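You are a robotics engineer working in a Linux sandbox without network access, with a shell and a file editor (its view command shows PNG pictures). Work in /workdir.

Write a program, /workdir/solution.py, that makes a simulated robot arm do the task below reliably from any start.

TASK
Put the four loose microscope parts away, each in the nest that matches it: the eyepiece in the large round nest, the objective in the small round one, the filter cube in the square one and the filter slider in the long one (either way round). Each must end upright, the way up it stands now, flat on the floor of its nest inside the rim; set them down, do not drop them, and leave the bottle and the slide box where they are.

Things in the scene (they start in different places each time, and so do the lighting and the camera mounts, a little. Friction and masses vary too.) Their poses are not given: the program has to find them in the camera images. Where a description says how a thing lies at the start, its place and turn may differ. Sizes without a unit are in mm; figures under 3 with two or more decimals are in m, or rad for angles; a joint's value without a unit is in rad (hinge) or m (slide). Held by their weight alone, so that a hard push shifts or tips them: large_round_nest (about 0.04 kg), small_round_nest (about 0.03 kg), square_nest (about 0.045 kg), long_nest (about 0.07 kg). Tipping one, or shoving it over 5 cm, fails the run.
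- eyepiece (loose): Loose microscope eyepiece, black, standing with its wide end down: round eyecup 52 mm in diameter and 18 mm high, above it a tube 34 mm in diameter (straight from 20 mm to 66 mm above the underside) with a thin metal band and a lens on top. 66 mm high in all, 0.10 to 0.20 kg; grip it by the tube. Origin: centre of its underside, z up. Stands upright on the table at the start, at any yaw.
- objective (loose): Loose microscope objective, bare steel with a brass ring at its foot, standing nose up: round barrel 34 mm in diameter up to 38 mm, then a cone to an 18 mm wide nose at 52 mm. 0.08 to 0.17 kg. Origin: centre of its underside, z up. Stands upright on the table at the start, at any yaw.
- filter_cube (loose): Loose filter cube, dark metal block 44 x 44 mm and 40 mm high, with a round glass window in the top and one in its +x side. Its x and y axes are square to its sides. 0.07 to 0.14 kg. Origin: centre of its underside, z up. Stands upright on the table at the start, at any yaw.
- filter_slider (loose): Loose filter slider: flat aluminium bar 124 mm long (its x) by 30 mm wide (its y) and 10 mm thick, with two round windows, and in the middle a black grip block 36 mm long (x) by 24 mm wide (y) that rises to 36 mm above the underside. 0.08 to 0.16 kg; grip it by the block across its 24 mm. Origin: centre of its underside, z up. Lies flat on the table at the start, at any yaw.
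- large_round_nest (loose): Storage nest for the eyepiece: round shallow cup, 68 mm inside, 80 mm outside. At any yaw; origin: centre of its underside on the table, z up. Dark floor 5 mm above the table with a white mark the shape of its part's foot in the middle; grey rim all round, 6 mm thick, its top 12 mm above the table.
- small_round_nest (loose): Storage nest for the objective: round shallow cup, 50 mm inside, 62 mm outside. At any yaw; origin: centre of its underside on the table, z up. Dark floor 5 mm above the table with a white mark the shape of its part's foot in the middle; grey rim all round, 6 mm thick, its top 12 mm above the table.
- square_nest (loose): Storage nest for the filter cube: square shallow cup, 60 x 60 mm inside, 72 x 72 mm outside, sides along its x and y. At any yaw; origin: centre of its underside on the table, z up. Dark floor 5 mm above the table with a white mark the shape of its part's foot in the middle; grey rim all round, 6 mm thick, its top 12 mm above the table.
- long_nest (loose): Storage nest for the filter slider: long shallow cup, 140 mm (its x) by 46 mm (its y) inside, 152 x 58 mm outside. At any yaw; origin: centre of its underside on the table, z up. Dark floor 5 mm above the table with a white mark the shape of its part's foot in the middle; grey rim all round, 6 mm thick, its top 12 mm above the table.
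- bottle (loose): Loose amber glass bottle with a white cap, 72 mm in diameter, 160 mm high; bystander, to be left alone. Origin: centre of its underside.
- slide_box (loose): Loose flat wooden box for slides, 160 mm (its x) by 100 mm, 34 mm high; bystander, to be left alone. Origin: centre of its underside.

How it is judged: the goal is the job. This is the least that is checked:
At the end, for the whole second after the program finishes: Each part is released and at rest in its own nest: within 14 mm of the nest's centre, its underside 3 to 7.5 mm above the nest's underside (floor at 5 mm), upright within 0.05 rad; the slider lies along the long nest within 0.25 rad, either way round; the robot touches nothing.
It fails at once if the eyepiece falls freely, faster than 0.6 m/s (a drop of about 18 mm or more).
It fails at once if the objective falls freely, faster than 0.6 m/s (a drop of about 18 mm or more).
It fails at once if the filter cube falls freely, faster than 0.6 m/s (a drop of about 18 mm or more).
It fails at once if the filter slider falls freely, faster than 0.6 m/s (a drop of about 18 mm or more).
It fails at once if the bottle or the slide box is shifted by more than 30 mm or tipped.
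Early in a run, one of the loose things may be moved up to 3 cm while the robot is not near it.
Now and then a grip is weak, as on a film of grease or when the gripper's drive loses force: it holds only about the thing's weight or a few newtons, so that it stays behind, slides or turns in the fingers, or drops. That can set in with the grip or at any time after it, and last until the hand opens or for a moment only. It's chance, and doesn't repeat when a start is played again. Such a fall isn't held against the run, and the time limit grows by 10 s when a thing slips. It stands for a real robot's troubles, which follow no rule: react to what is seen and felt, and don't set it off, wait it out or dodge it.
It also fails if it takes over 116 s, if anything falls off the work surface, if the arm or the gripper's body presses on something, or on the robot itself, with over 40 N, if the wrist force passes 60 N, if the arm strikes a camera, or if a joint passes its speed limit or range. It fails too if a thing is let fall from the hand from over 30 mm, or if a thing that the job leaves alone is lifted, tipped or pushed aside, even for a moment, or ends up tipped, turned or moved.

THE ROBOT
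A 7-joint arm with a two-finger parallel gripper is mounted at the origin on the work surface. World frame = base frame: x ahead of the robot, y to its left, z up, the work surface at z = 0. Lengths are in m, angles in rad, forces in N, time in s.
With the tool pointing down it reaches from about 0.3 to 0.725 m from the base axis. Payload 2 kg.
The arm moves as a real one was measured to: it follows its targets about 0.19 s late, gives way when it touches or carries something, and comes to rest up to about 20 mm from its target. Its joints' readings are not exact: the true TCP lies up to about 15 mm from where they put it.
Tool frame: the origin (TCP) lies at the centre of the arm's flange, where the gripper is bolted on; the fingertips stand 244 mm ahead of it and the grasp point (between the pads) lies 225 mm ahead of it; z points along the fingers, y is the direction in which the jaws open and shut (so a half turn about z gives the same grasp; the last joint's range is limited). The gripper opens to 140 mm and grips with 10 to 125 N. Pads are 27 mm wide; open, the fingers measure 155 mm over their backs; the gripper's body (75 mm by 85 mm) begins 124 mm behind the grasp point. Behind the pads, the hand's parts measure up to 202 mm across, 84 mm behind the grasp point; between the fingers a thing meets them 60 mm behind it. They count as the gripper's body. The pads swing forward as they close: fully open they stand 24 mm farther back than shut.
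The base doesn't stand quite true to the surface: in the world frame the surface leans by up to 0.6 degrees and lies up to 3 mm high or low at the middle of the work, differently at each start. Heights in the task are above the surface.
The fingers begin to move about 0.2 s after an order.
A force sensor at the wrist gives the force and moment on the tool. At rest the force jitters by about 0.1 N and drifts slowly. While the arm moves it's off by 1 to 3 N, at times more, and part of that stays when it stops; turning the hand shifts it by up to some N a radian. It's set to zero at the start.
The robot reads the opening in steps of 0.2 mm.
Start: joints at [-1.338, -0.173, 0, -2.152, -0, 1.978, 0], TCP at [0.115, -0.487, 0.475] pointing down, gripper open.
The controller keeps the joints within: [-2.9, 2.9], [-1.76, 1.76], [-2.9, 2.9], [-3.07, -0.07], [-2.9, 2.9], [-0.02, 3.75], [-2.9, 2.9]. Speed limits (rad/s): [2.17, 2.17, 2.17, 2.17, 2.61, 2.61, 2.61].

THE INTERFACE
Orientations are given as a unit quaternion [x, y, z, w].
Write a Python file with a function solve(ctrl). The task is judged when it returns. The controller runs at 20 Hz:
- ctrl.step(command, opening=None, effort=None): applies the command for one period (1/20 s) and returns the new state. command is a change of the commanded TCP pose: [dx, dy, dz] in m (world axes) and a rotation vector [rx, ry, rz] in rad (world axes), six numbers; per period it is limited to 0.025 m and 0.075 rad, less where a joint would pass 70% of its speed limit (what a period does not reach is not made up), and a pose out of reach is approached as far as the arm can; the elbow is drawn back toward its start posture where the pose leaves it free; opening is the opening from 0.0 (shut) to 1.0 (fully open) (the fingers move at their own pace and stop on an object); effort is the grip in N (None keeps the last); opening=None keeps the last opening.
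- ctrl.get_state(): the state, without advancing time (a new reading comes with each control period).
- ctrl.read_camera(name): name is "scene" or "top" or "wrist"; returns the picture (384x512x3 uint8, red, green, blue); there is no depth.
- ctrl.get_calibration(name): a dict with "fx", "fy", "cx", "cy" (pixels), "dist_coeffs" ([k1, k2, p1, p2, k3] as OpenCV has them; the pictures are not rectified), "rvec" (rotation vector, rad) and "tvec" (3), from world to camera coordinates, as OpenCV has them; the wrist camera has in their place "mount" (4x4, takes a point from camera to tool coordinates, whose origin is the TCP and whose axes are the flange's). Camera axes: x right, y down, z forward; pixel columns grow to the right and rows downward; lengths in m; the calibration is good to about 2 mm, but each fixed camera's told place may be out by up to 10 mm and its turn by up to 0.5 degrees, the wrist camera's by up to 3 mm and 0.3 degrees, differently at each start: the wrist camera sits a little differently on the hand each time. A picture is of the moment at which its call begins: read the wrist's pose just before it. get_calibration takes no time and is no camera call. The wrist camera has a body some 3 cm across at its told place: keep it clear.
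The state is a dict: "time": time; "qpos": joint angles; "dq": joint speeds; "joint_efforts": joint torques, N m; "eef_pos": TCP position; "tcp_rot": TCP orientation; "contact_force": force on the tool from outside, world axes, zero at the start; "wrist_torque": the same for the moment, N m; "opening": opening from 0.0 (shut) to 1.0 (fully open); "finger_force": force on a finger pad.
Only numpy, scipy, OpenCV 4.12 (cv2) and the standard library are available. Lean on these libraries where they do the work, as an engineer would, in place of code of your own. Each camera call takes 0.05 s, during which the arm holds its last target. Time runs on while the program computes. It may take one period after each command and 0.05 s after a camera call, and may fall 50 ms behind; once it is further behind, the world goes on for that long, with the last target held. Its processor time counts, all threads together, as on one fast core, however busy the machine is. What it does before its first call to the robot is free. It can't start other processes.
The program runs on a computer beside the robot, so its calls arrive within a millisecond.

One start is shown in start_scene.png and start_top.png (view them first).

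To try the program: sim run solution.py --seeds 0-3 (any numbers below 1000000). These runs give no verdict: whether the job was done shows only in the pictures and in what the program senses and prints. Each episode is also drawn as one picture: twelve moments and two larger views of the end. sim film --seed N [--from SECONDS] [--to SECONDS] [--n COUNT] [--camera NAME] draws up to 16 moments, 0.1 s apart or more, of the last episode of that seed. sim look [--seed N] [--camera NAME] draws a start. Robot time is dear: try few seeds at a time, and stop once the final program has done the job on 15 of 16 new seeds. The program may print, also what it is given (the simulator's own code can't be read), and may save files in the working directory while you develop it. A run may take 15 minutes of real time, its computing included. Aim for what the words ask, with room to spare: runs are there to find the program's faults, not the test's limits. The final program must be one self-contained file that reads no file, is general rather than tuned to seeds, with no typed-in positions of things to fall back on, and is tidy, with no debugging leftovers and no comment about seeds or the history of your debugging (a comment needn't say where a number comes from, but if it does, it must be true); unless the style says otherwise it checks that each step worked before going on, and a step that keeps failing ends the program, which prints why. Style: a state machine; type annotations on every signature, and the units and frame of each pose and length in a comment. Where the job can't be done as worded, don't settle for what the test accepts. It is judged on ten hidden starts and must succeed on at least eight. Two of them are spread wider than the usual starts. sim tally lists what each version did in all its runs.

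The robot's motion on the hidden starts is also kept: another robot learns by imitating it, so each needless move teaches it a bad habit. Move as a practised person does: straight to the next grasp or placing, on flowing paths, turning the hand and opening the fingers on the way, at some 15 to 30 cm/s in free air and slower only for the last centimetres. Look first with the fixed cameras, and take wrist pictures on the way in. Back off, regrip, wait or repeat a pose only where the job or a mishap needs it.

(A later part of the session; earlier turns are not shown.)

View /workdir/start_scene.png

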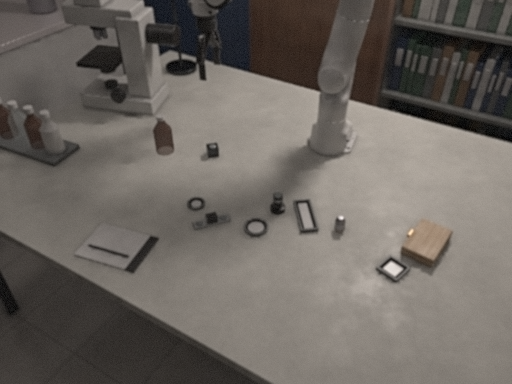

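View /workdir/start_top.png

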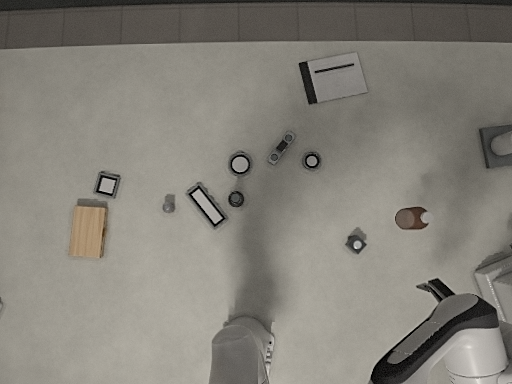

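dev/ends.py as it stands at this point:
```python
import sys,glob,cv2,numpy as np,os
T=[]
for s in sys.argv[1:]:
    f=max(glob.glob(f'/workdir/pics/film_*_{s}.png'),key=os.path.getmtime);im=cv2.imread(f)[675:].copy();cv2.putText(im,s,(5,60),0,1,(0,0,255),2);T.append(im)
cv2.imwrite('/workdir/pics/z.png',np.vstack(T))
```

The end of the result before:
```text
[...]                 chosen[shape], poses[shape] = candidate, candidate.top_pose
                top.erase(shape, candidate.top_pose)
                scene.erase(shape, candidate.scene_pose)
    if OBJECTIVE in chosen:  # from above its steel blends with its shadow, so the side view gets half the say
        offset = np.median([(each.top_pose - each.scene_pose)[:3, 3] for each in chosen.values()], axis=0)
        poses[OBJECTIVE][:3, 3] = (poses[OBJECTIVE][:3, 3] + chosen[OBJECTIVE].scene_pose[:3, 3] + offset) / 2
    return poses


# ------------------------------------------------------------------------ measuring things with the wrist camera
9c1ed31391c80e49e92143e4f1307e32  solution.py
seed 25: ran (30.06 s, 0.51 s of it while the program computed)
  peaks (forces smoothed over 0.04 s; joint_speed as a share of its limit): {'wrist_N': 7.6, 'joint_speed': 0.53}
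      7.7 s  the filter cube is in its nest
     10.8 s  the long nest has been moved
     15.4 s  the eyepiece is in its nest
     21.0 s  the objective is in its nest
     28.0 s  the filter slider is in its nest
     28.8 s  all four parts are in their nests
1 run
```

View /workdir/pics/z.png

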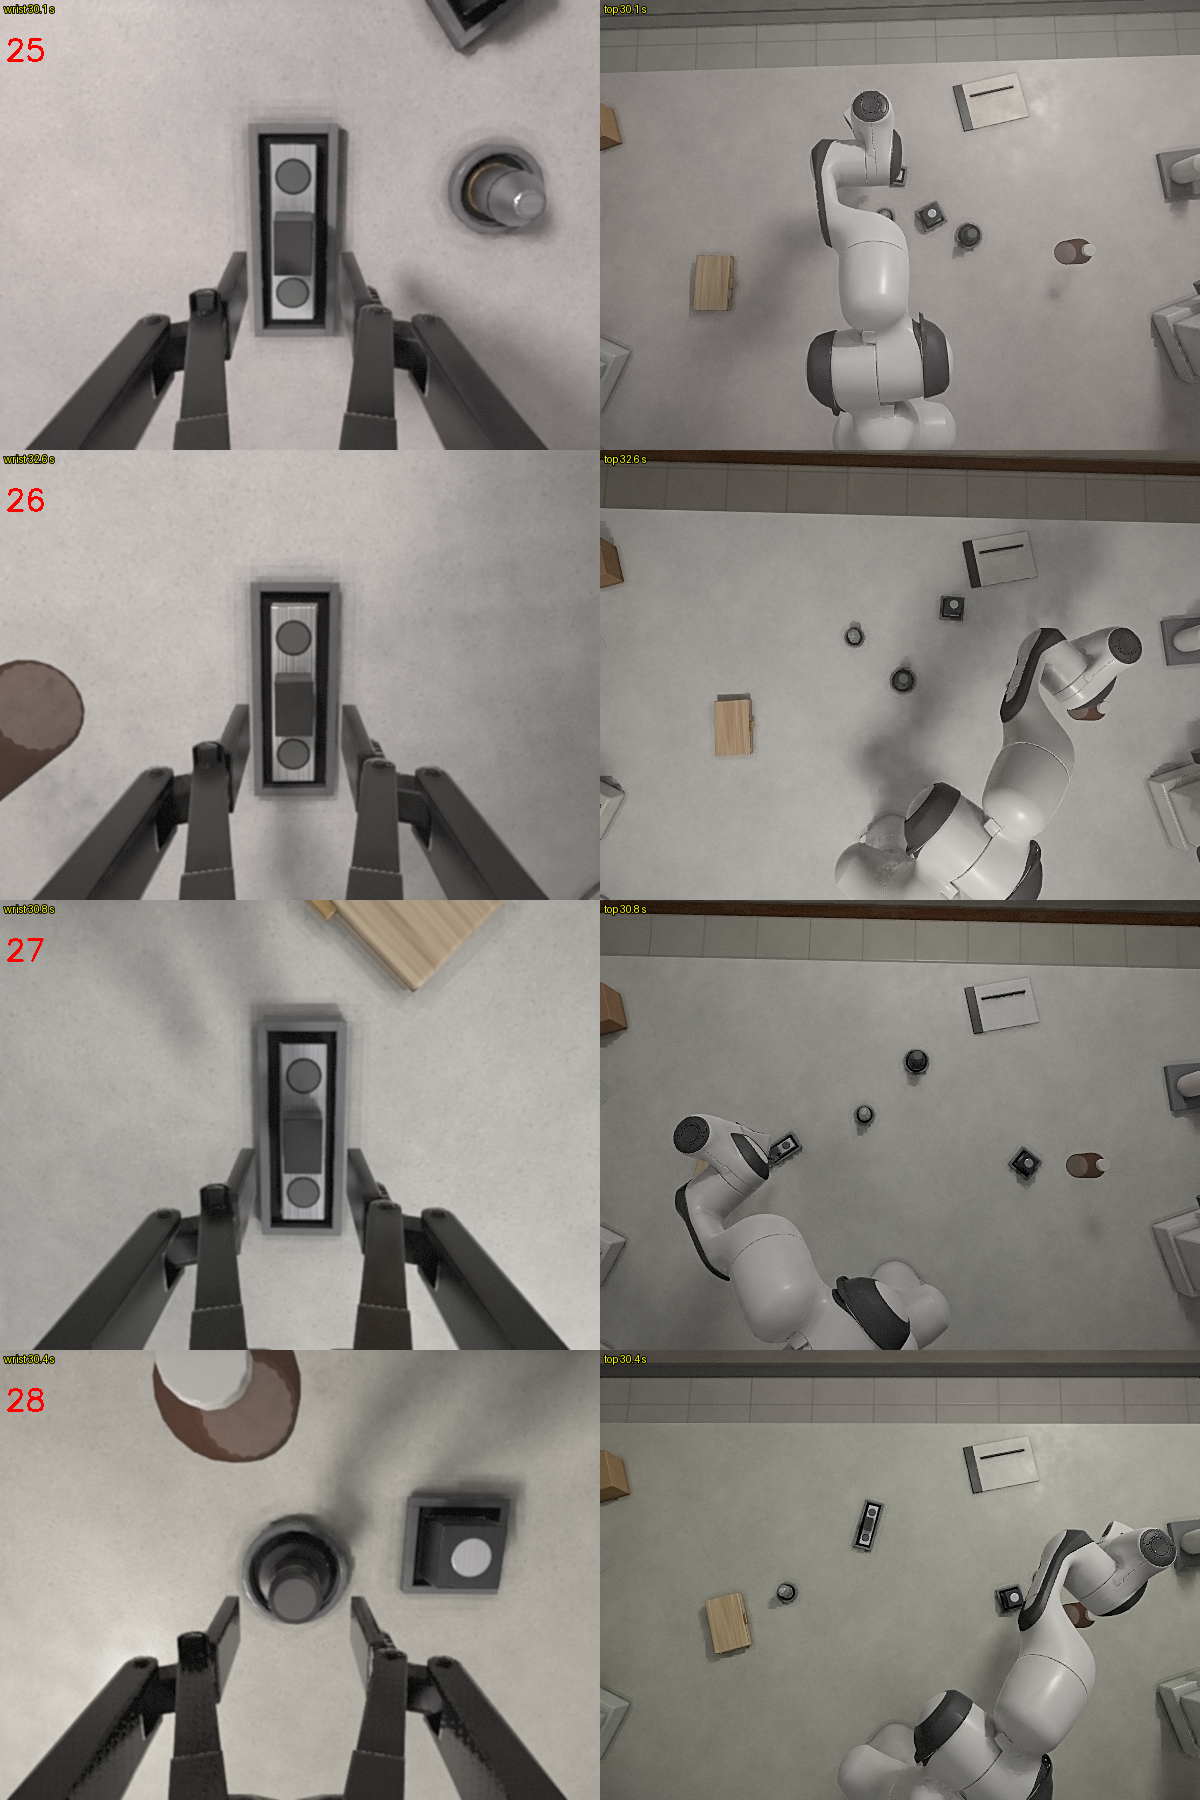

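```bash
cd /workdir && sim run solution.py --seeds 29-32 | grep -v -E "drawn|printed" && python3 dev/ends.py 29 30 31 32
```

View /workdir/pics/z.png

```text
seed 29: ran (27.77 s, 0.47 s of it while the program computed)
  peaks (forces smoothed over 0.04 s; joint_speed as a share of its limit): {'wrist_N': 8.83, 'joint_speed': 0.46}
      2.8 s  the objective has been moved
      7.3 s  the filter cube is in its nest
     13.7 s  the filter slider is in its nest
     19.7 s  the objective is in its nest
     25.6 s  the eyepiece is in its nest
     26.5 s  all four parts are in their nests
seed 30: ran (32.1 s, 0.5 s of it while the program computed)
  peaks (forces smoothed over 0.04 s; joint_speed as a share of its limit): {'wrist_N': 10.93, 'joint_speed': 0.48}
      4.0 s  the long nest has been moved
      7.5 s  the filter cube is in its nest
     14.1 s  the objective is in its nest
     21.1 s  the eyepiece is in its nest
     29.9 s  the filter slider is in its nest
     30.8 s  all four parts are in their nests
seed 31: ran (28.41 s, 0.46 s of it while the program computed)
  peaks (forces smoothed over 0.04 s; joint_speed as a share of its limit): {'wrist_N': 7.81, 'joint_speed': 0.51}
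      3.8 s  the square nest has been moved
      7.9 s  the filter cube is in its nest
     14.0 s  the eyepiece is in its nest
     20.6 s  the objective is in its nest
     26.3 s  the filter slider is in its nest
     27.1 s  all four parts are in their nests
seed 32: ran (37.68 s, 0.48 s of it while the program computed)
  peaks (forces smoothed over 0.04 s; joint_speed as a share of its limit): {'wrist_N': 11.15, 'joint_speed': 0.39}
      8.0 s  the eyepiece is in its nest
     15.3 s  the filter cube is in its nest
     19.4 s  the grip on the objective has weakened
     20.8 s  the objective is down, but not in its nest
     22.1 s  the grip on the objective has weakened
     23.6 s  the objective is down, but not in its nest
     28.6 s  the objective is in its nest
     35.6 s  the filter slider is in its nest
     36.4 s  all four parts are in their nests
4 run
```

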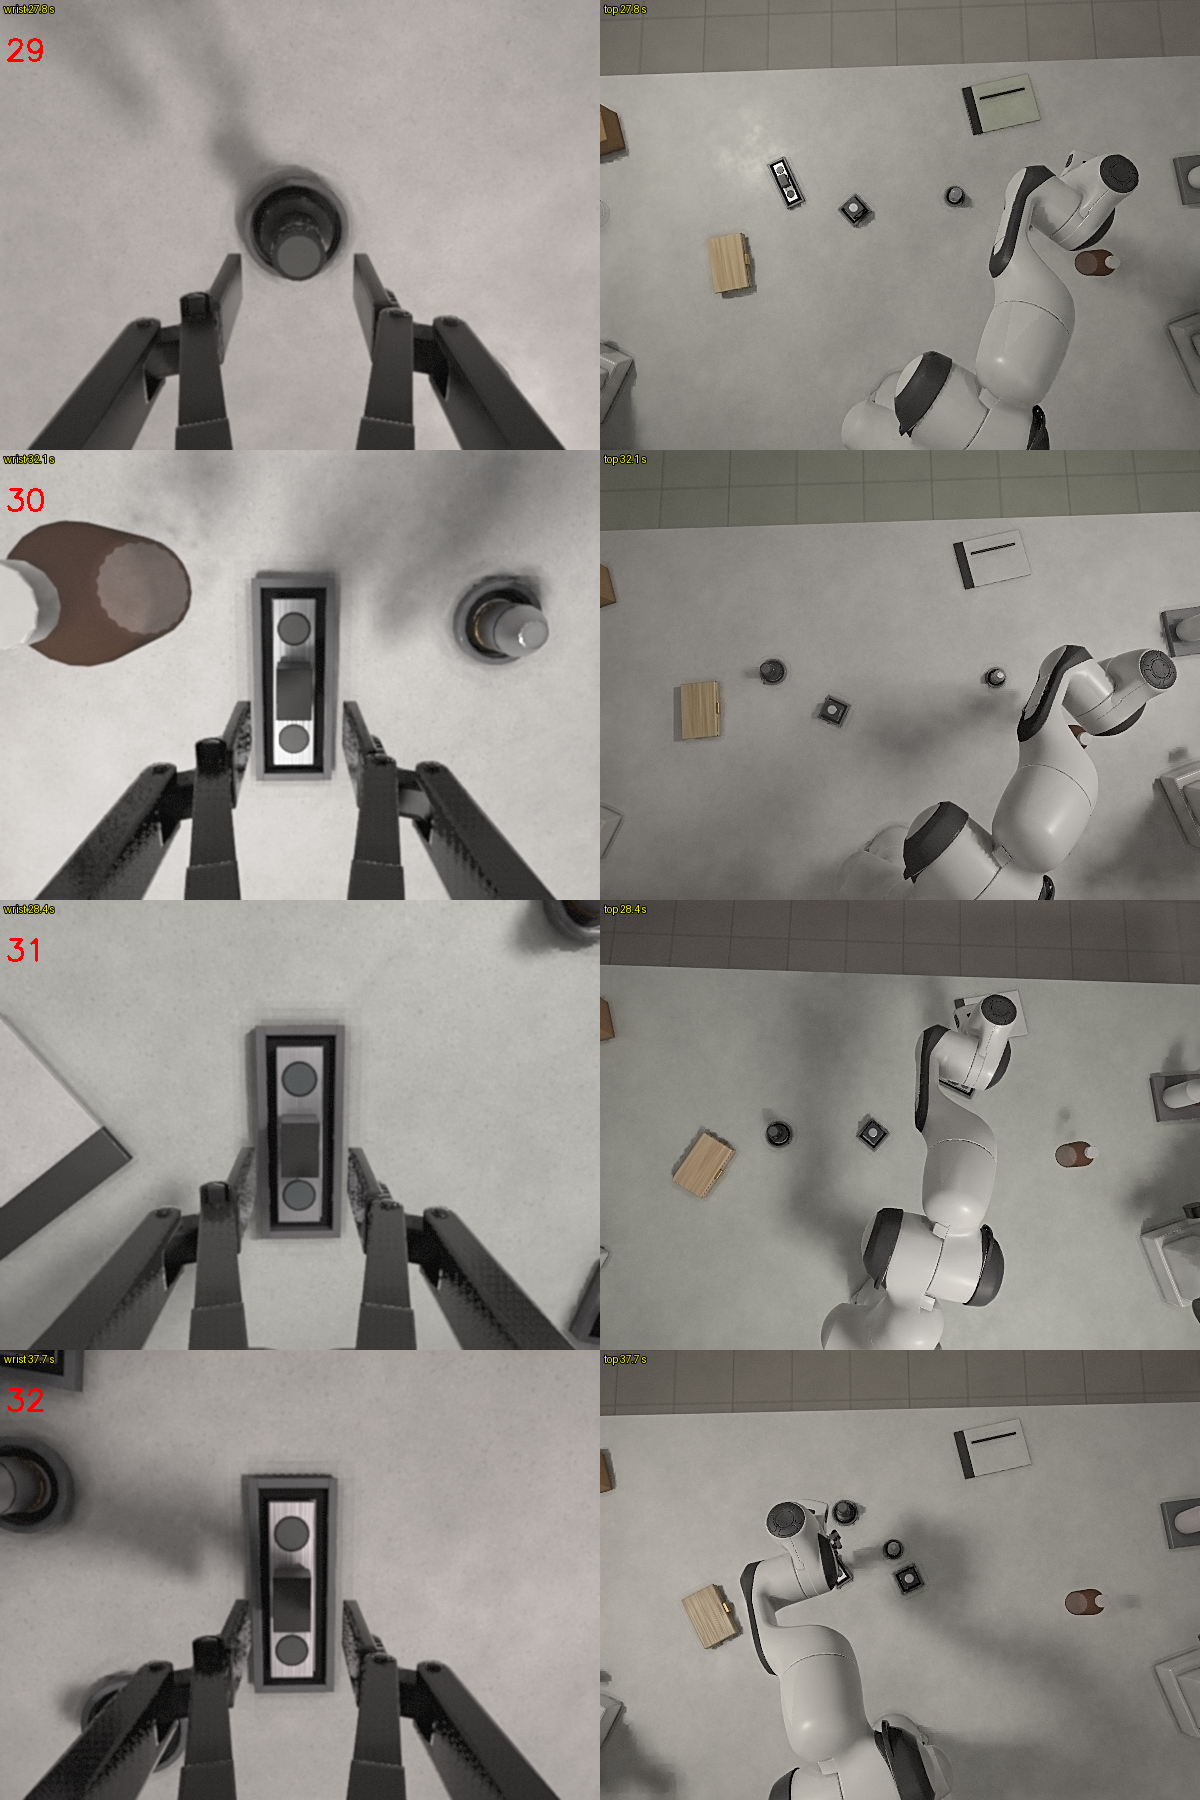

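```bash
cd /workdir && a=$(sim film --seed 32 --from 18.8 --to 25 --n 12 --camera wrist | awk '{print $NF}'); b=$(sim film --seed 30 --from 27.6 --to 31 --n 12 --camera wrist| awk '{print $NF}'); python3 -c "
import cv2,numpy as np
cv2.imwrite('pics/z.png',np.vstack([cv2.imread('$a'),cv2.imread('$b')]))"
```

View /workdir/pics/z.png

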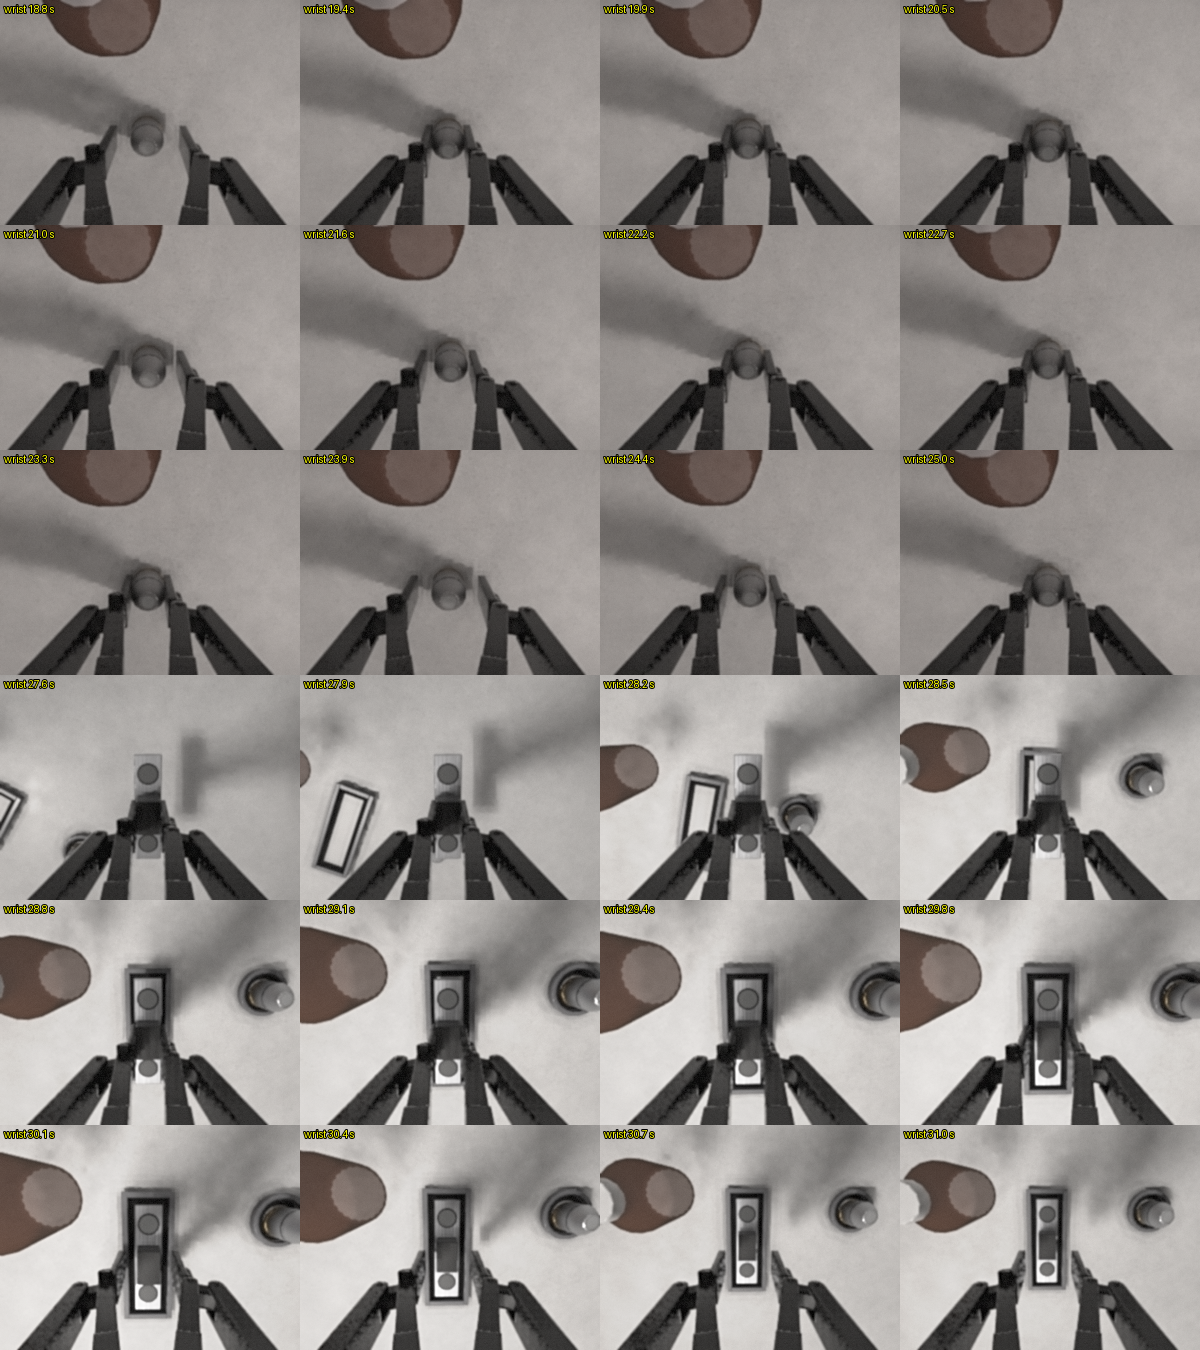

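```bash
cd /workdir/dev && python3 - <<'E'
import glob,pickle,numpy as np
np.set_printoptions(precision=0,suppress=True,linewidth=220)
mins=[]
for f in sorted(glob.glob('logs/*.pkl')):
    D=pickle.load(open(f,'rb'));ev=D['ev'];L=D['log']
    for (t,n,p,_),nx in zip(ev,ev[1:]):
        if n!='carry':continue
        ff=np.array([s['finger_force'] for s in L if t-.2<=s['time']<=nx[0]+.9])
        fc=[s['finger_force'] for s in L if t<s['time']<=nx[0]]
        if nx[1]=='set_down': print(f[5:9],p[:10],round(nx[0]-t,2),ff[:22])
        elif fc: mins.append(min(fc))
print(len(mins),np.sort(mins)[:12])
E
```

```bash
cd /workdir && sim run solution.py --seeds 33-36 | grep -v -E "drawn|printed" && python3 dev/ends.py 33 34 35 36
```

View /workdir/pics/z.png

```text
097e eyepiece 0.6 [ 0.  0. 23. 39. 39. 29. 12. 11. 10. 10.  9.  8.  7. 45. 45. 45. 45. 45. 45. 45. 45. 45.]
1763 eyepiece 0.3 [ 0. 22. 40. 39. 40. 23. 13. 13. 12. 12. 11. 10. 12. 13. 13. 14. 14. 16. 17. 18. 15. 13.]
1910 objective 0.3 [ 0.  0. 22. 39. 39. 39. 14. 10.  9.  9.  8.  8.  7.  8.  9.  9. 10. 10. 11. 12. 12. 10.]
1e85 eyepiece 0.25 [ 0. 22. 40. 39. 39. 12.  5.  5.  5.  5.  4.  4.  4.  5.  5.  0.  0.  0.  0.  0.  0.  0.]
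6b1b filter sli 0.25 [ 0.  0. 29. 41. 41. 29.  8.  6.  6.  6.  5.  5.  5.  5.  6.  6.  6.  7.  7.  8.  6.  6.]
7805 eyepiece 0.7 [ 0.  0. 23. 40. 40. 40. 40. 40. 40. 40. 40. 40. 40. 40. 40. 40. 40. 40. 40. 40. 40. 40.]
7805 objective 1.05 [ 0. 20. 41. 41. 40. 40. 40. 40. 40. 40. 40. 40. 40. 40. 40. 40. 40. 40. 40. 40.  0.  0.]
7805 objective 0.3 [ 0.  0. 22. 40. 40. 38. 20.  6.  6.  6.  5.  5.  4.  5.  6.  7.  7.  7.  8.  8.  6.  6.]
7805 filter cub 1.0 [ 0.  0. 33. 42. 40. 40. 40. 40. 40. 40. 40. 40. 40. 40. 40. 40. 40. 40. 40.  0.  0.  0.]
d894 eyepiece 0.7 [ 0.  0. 22. 39. 40. 40. 40. 40. 40. 40. 40. 40. 40. 40. 40. 40. 40. 40. 40. 40. 40. 40.]
d894 objective 1.15 [20. 41. 41. 40. 40. 40. 40. 40. 40. 40. 40. 40. 40. 40. 40. 40. 40. 40. 40. 40.  0.  0.]
d894 filter cub 1.0 [ 0.  0. 33. 42. 40. 40. 40. 40. 40. 40. 40. 40. 40. 40. 40. 40. 40. 40. 40.  0.  0.  0.]
e19f objective 1.2 [ 0.  4. 37. 37. 37. 37. 37. 37. 37. 37. 37. 37. 37. 37. 37. 37. 37. 37. 37. 37. 37. 37.]
e19f filter cub 0.25 [ 0.  0. 32. 41. 41. 29.  6.  3.  3. 46. 46. 46. 46. 47. 46. 47. 47. 47. 47. 47. 47. 47.]
91 [11. 15. 21. 24. 25. 35. 36. 37. 38. 39. 39. 39.]
```

```text
seed 33: ran (28.81 s, 0.46 s of it while the program computed)
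  peaks (forces smoothed over 0.04 s; joint_speed as a share of its limit): {'wrist_N': 7.12, 'joint_speed': 0.44}
      7.9 s  the eyepiece is in its nest
     15.6 s  the filter slider is in its nest
     21.3 s  the objective is in its nest
     26.7 s  the filter cube is in its nest
     27.5 s  all four parts are in their nests
seed 34: ran (30.82 s, 0.52 s of it while the program computed)
  peaks (forces smoothed over 0.04 s; joint_speed as a share of its limit): {'wrist_N': 10.32, 'joint_speed': 0.39}
      7.2 s  the objective is in its nest
     12.8 s  the filter cube is in its nest
     19.0 s  the eyepiece is in its nest
     22.3 s  the grip on the filter slider has weakened
     23.8 s  the filter slider is down, but not in its nest
     28.7 s  the filter slider is in its nest
     29.5 s  all four parts are in their nests
seed 35: ran (30.44 s, 0.49 s of it while the program computed)
  peaks (forces smoothed over 0.04 s; joint_speed as a share of its limit): {'wrist_N': 9.55, 'joint_speed': 0.47}
      7.9 s  the eyepiece is in its nest
      9.9 s  the filter cube has been moved
     14.4 s  the objective is in its nest
     22.3 s  the filter cube is in its nest
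     28.3 s  the filter slider is in its nest
     29.1 s  all four parts are in their nests
seed 36: ran (33.63 s, 0.43 s of it while the program computed)
  peaks (forces smoothed over 0.04 s; joint_speed as a share of its limit): {'wrist_N': 9.71, 'joint_speed': 0.56}
      3.4 s  the objective has been moved
      4.2 s  the grip on the filter slider has weakened
      5.4 s  the filter slider is down, but not in its nest
      9.7 s  the filter slider is in its nest
     16.5 s  the eyepiece is in its nest
     22.5 s  the objective is in its nest
     25.6 s  the grip on the filter cube has weakened
     27.2 s  the filter cube is down, but not in its nest
     31.5 s  the filter cube is in its nest
     32.3 s  all four parts are in their nests
4 run
```

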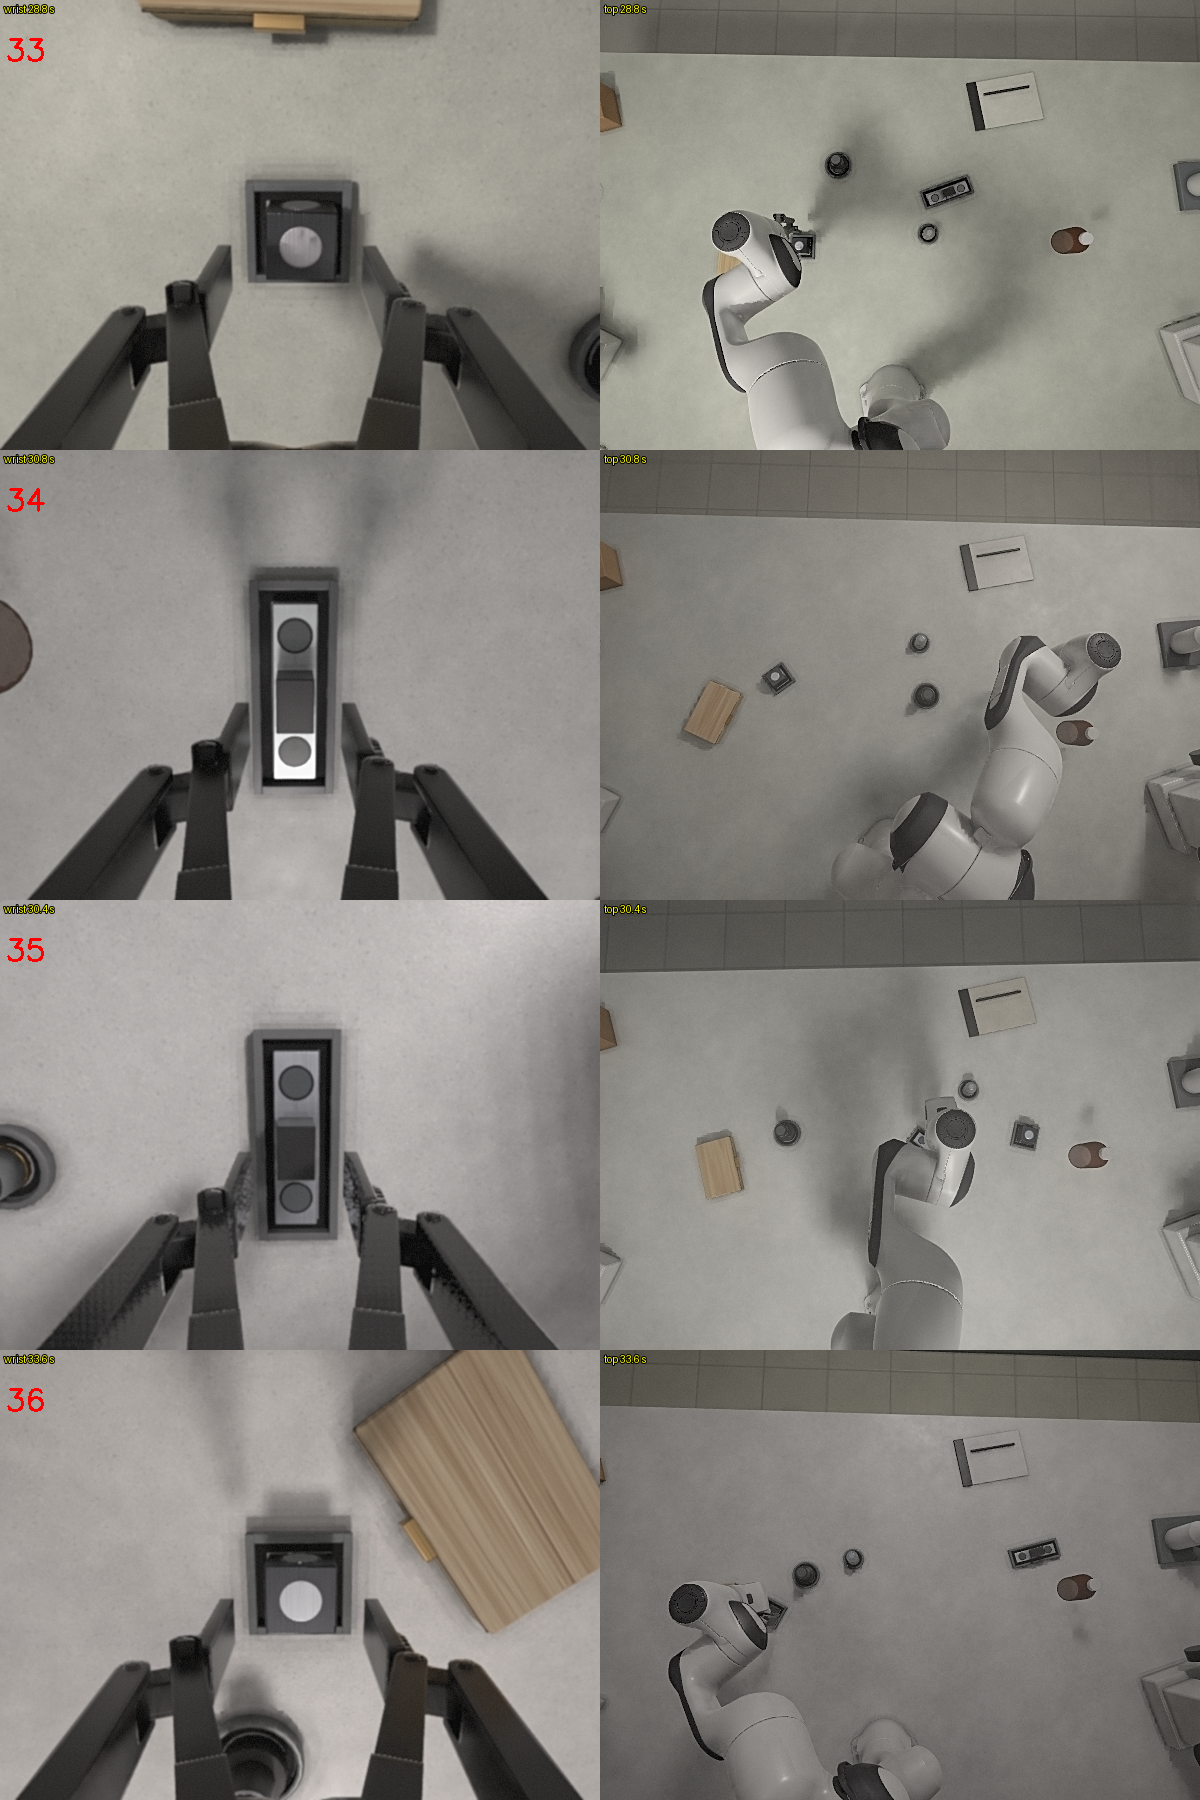

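```bash
cd /workdir && sim run solution.py --seeds 37-40 | grep -v -E "drawn|printed" && python3 dev/ends.py 37 38 39 40
```

View /workdir/pics/z.png

```text
seed 37: ran (29.01 s, 0.46 s of it while the program computed)
  peaks (forces smoothed over 0.04 s; joint_speed as a share of its limit): {'wrist_N': 9.17, 'joint_speed': 0.54}
      4.4 s  the filter slider has been moved
      8.2 s  the eyepiece is in its nest
     14.1 s  the objective is in its nest
     20.0 s  the filter slider is in its nest
     26.9 s  the filter cube is in its nest
     27.7 s  all four parts are in their nests
seed 38: ran (31.63 s, 0.53 s of it while the program computed)
  peaks (forces smoothed over 0.04 s; joint_speed as a share of its limit): {'wrist_N': 10.5, 'joint_speed': 0.47}
      8.2 s  the eyepiece is in its nest
     15.0 s  the objective is in its nest
     21.0 s  the filter slider is in its nest
     29.5 s  the filter cube is in its nest
     30.3 s  all four parts are in their nests
seed 39: ran (34.26 s, 0.46 s of it while the program computed)
  peaks (forces smoothed over 0.04 s; joint_speed as a share of its limit): {'wrist_N': 7.91, 'joint_speed': 0.53}
      8.2 s  the objective is in its nest
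     12.0 s  the grip on the filter slider has weakened
     13.5 s  the filter slider is down, but not in its nest
     18.5 s  the filter slider is in its nest
     24.8 s  the filter cube is in its nest
     32.1 s  the eyepiece is in its nest
     33.0 s  all four parts are in their nests
seed 40: ran (29.59 s, 0.49 s of it while the program computed)
  peaks (forces smoothed over 0.04 s; joint_speed as a share of its limit): {'wrist_N': 9.39, 'joint_speed': 0.53}
      3.1 s  the long nest has been moved
      7.8 s  the eyepiece is in its nest
     10.2 s  the objective has been moved
     14.3 s  the filter slider is in its nest
     21.4 s  the filter cube is in its nest
     27.4 s  the objective is in its nest
     28.3 s  all four parts are in their nests
4 run
```

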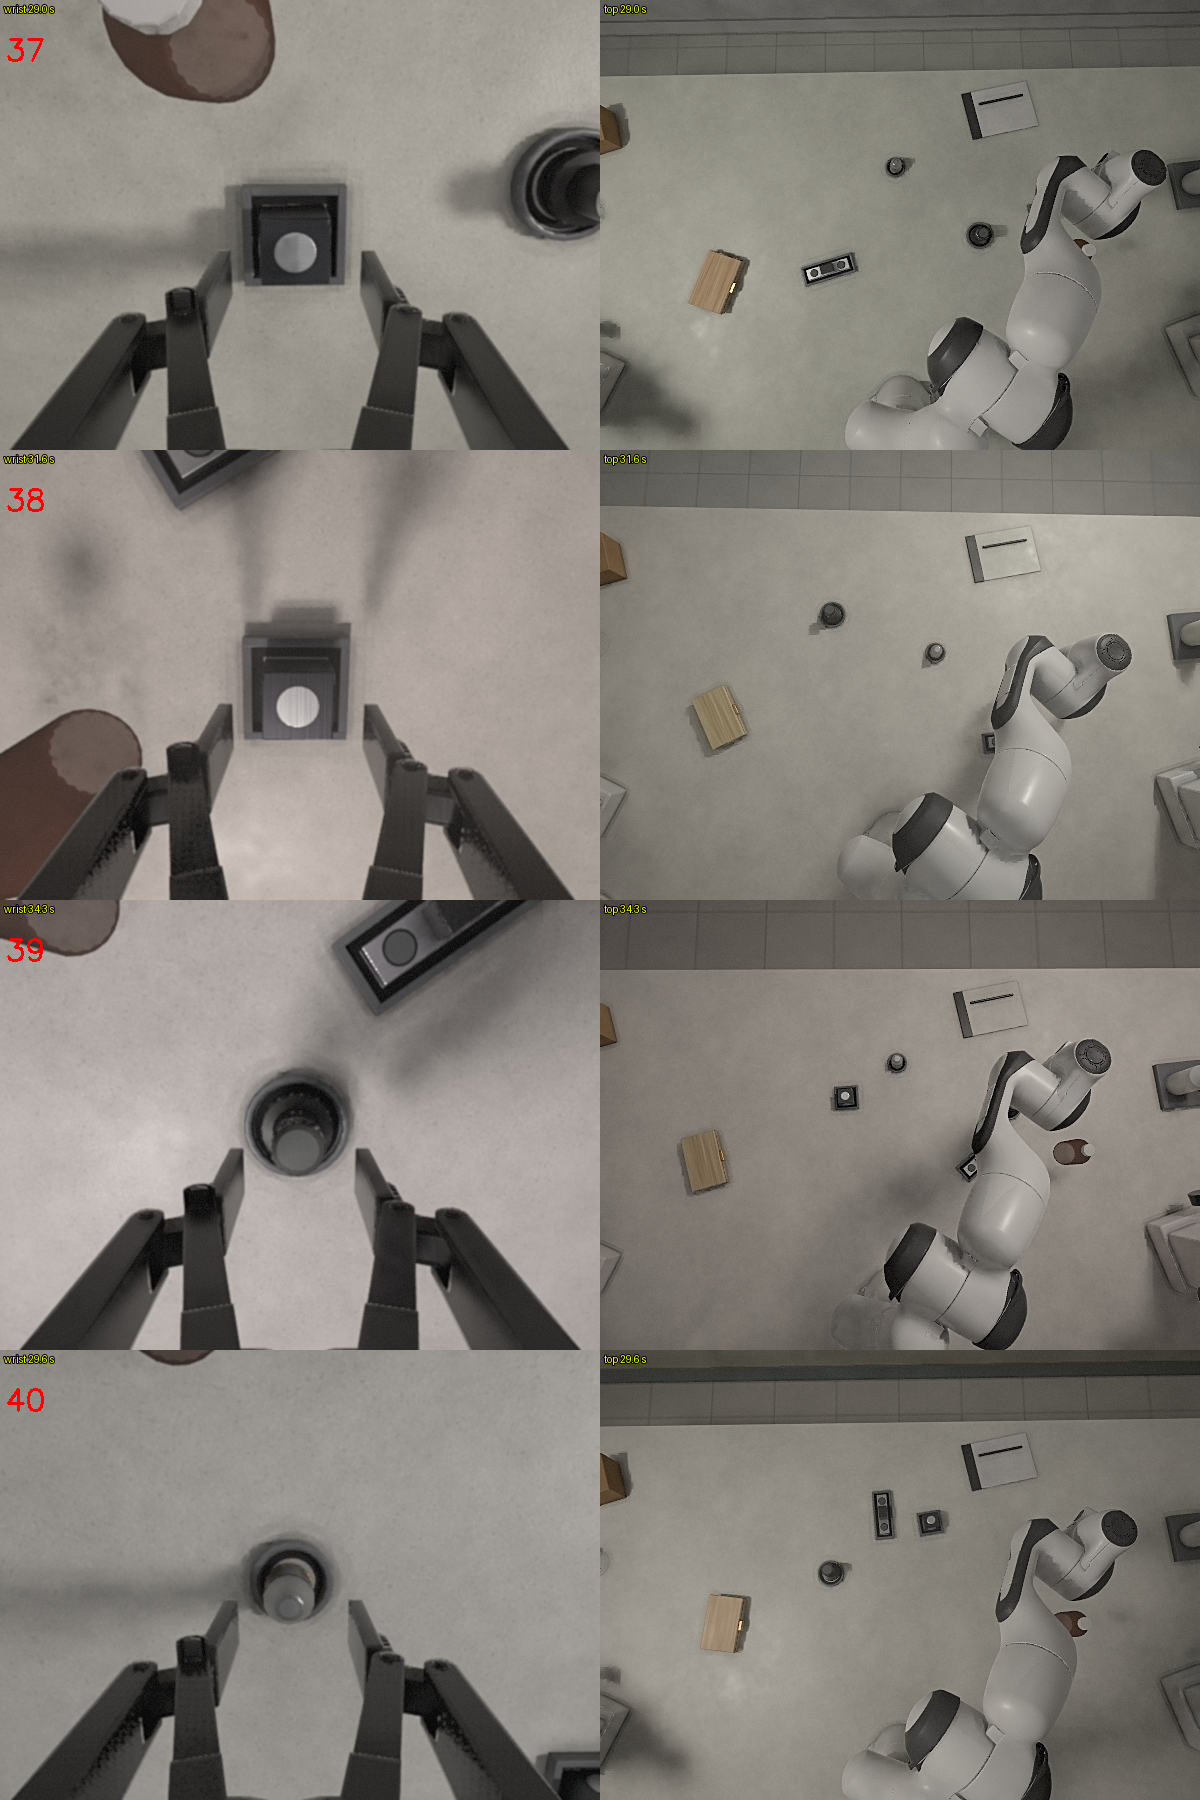

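```bash
cd /workdir && sim run solution.py --seeds 41-44 | grep -v -E "drawn|printed" && python3 dev/ends.py 41 42 43 44; md5sum solution.py; sim tally | tail -40
```

View /workdir/pics/z.png

```text
seed 41: ran (30.76 s, 0.51 s of it while the program computed)
  peaks (forces smoothed over 0.04 s; joint_speed as a share of its limit): {'wrist_N': 8.55, 'joint_speed': 0.52}
      9.1 s  the eyepiece is in its nest
     11.2 s  the small round nest has been moved
     15.4 s  the filter cube is in its nest
     21.2 s  the objective is in its nest
     28.7 s  the filter slider is in its nest
     29.5 s  all four parts are in their nests
seed 42: ran (30.02 s, 0.42 s of it while the program computed)
  peaks (forces smoothed over 0.04 s; joint_speed as a share of its limit): {'wrist_N': 7.91, 'joint_speed': 0.41}
      8.0 s  the filter slider is in its nest
     10.3 s  the small round nest has been moved
     14.8 s  the objective is in its nest
     21.4 s  the eyepiece is in its nest
     27.9 s  the filter cube is in its nest
     28.7 s  all four parts are in their nests
seed 43: ran (27.43 s, 0.48 s of it while the program computed)
  peaks (forces smoothed over 0.04 s; joint_speed as a share of its limit): {'wrist_N': 10.56, 'joint_speed': 0.55}
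      3.5 s  the eyepiece has been moved
      7.0 s  the filter cube is in its nest
     13.4 s  the eyepiece is in its nest
     19.7 s  the objective is in its nest
     25.3 s  the filter slider is in its nest
     26.1 s  all four parts are in their nests
seed 44: ran (34.47 s, 0.52 s of it while the program computed)
  peaks (forces smoothed over 0.04 s; joint_speed as a share of its limit): {'wrist_N': 7.08, 'joint_speed': 0.46}
      3.8 s  the large round nest has been moved
      7.6 s  the filter cube is in its nest
     13.5 s  the eyepiece is in its nest
     20.2 s  the filter slider is in its nest
     23.2 s  the grip on the objective has weakened
     24.7 s  the objective is down, but not in its nest
     32.3 s  the objective is in its nest
     33.2 s  all four parts are in their nests
4 run
9c1ed31391c80e49e92143e4f1307e32  solution.py
versions 1-3: 10 runs
version 4, dev/logged.py: 2 runs, on seeds 1-2; peak wrist force 5 N, highest fall 0 mm, largest shift of a thing to be left alone 0 mm
version 5, dev/logged.py: 3 runs, on seeds 1-3; peak wrist force 12 N, highest fall 1 mm, largest shift of a thing to be left alone 0 mm
version 6, dev/logged.py: 4 runs, on seeds 1,4-6; peak wrist force 10 N, highest fall 1 mm, largest shift of a thing to be left alone 0 mm
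version 7, dev/logged.py: 6 runs, on seeds 7-12; peak wrist force 12 N, highest fall 0 mm, largest shift of a thing to be left alone 0 mm
version 8, dev/logged.py: 6 runs, on seeds 7-8,13-16; peak wrist force 11 N, highest fall 0 mm, largest shift of a thing to be left alone 0 mm
version 9, dev/logged.py: 3 runs, on seeds 17-19; peak wrist force 11 N, highest fall 1 mm, largest shift of a thing to be left alone 0 mm
version 10, dev/logged.py: 2 runs, on seeds 18,20; peak wrist force 12 N, highest fall 1 mm, largest shift of a thing to be left alone 0 mm
version 11, solution.py: 4 runs, on seeds 21-24; peak wrist force 16 N, highest fall 0 mm, largest shift of a thing to be left alone 0 mm
version 12, solution.py: 4 runs, on seeds 25-28; peak wrist force 10 N, highest fall 0 mm, largest shift of a thing to be left alone 0 mm
version 13, dev/logged.py: 1 runs, on seeds 25; peak wrist force 0 N, highest fall 0 mm, largest shift of a thing to be left alone 0 mm
version 14, dev/dump2.py: 24 runs, on seeds 100-123; peak wrist force 0 N, highest fall 0 mm, largest shift of a thing to be left alone 0 mm
version 15, solution.py as it stands: 17 runs, on seeds 25,29-44; peak wrist force 11 N, highest fall 0 mm, largest shift of a thing to be left alone 0 mm
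```

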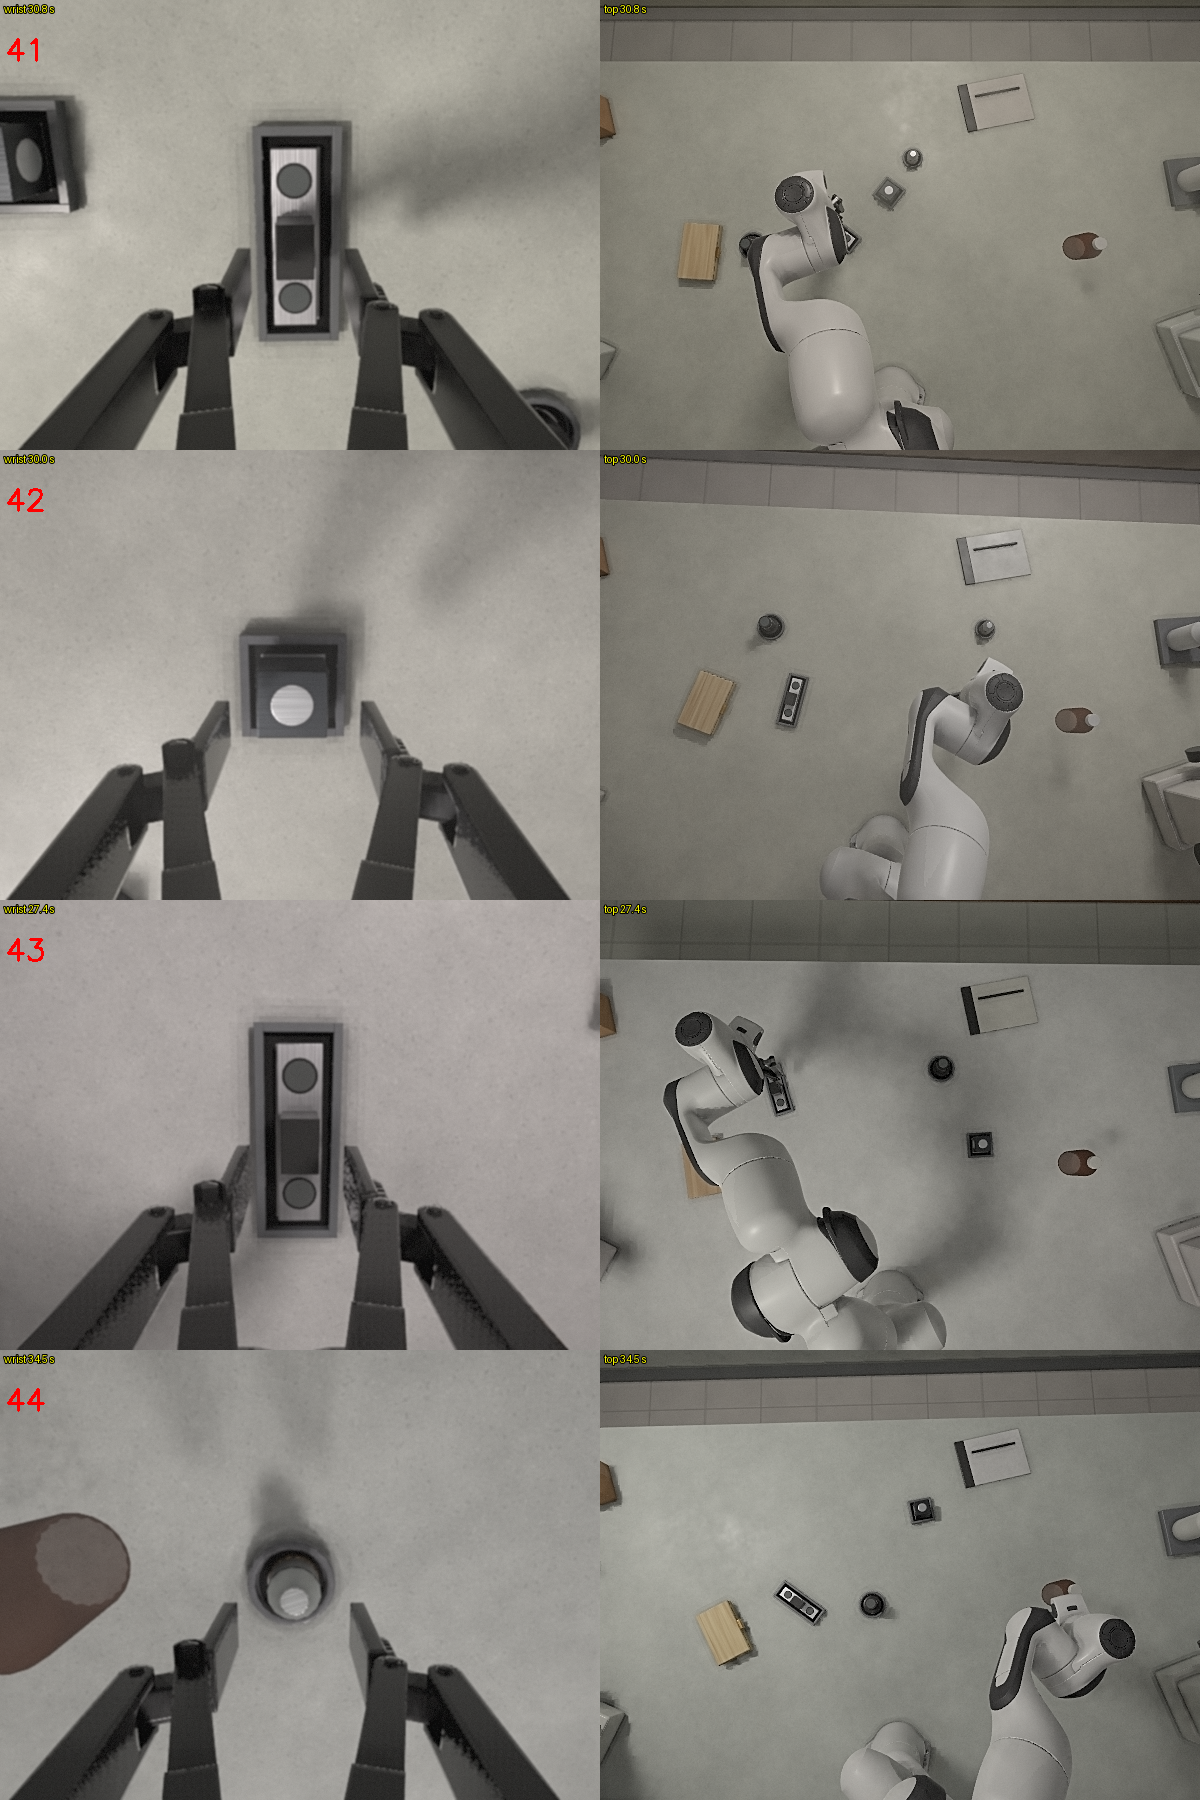

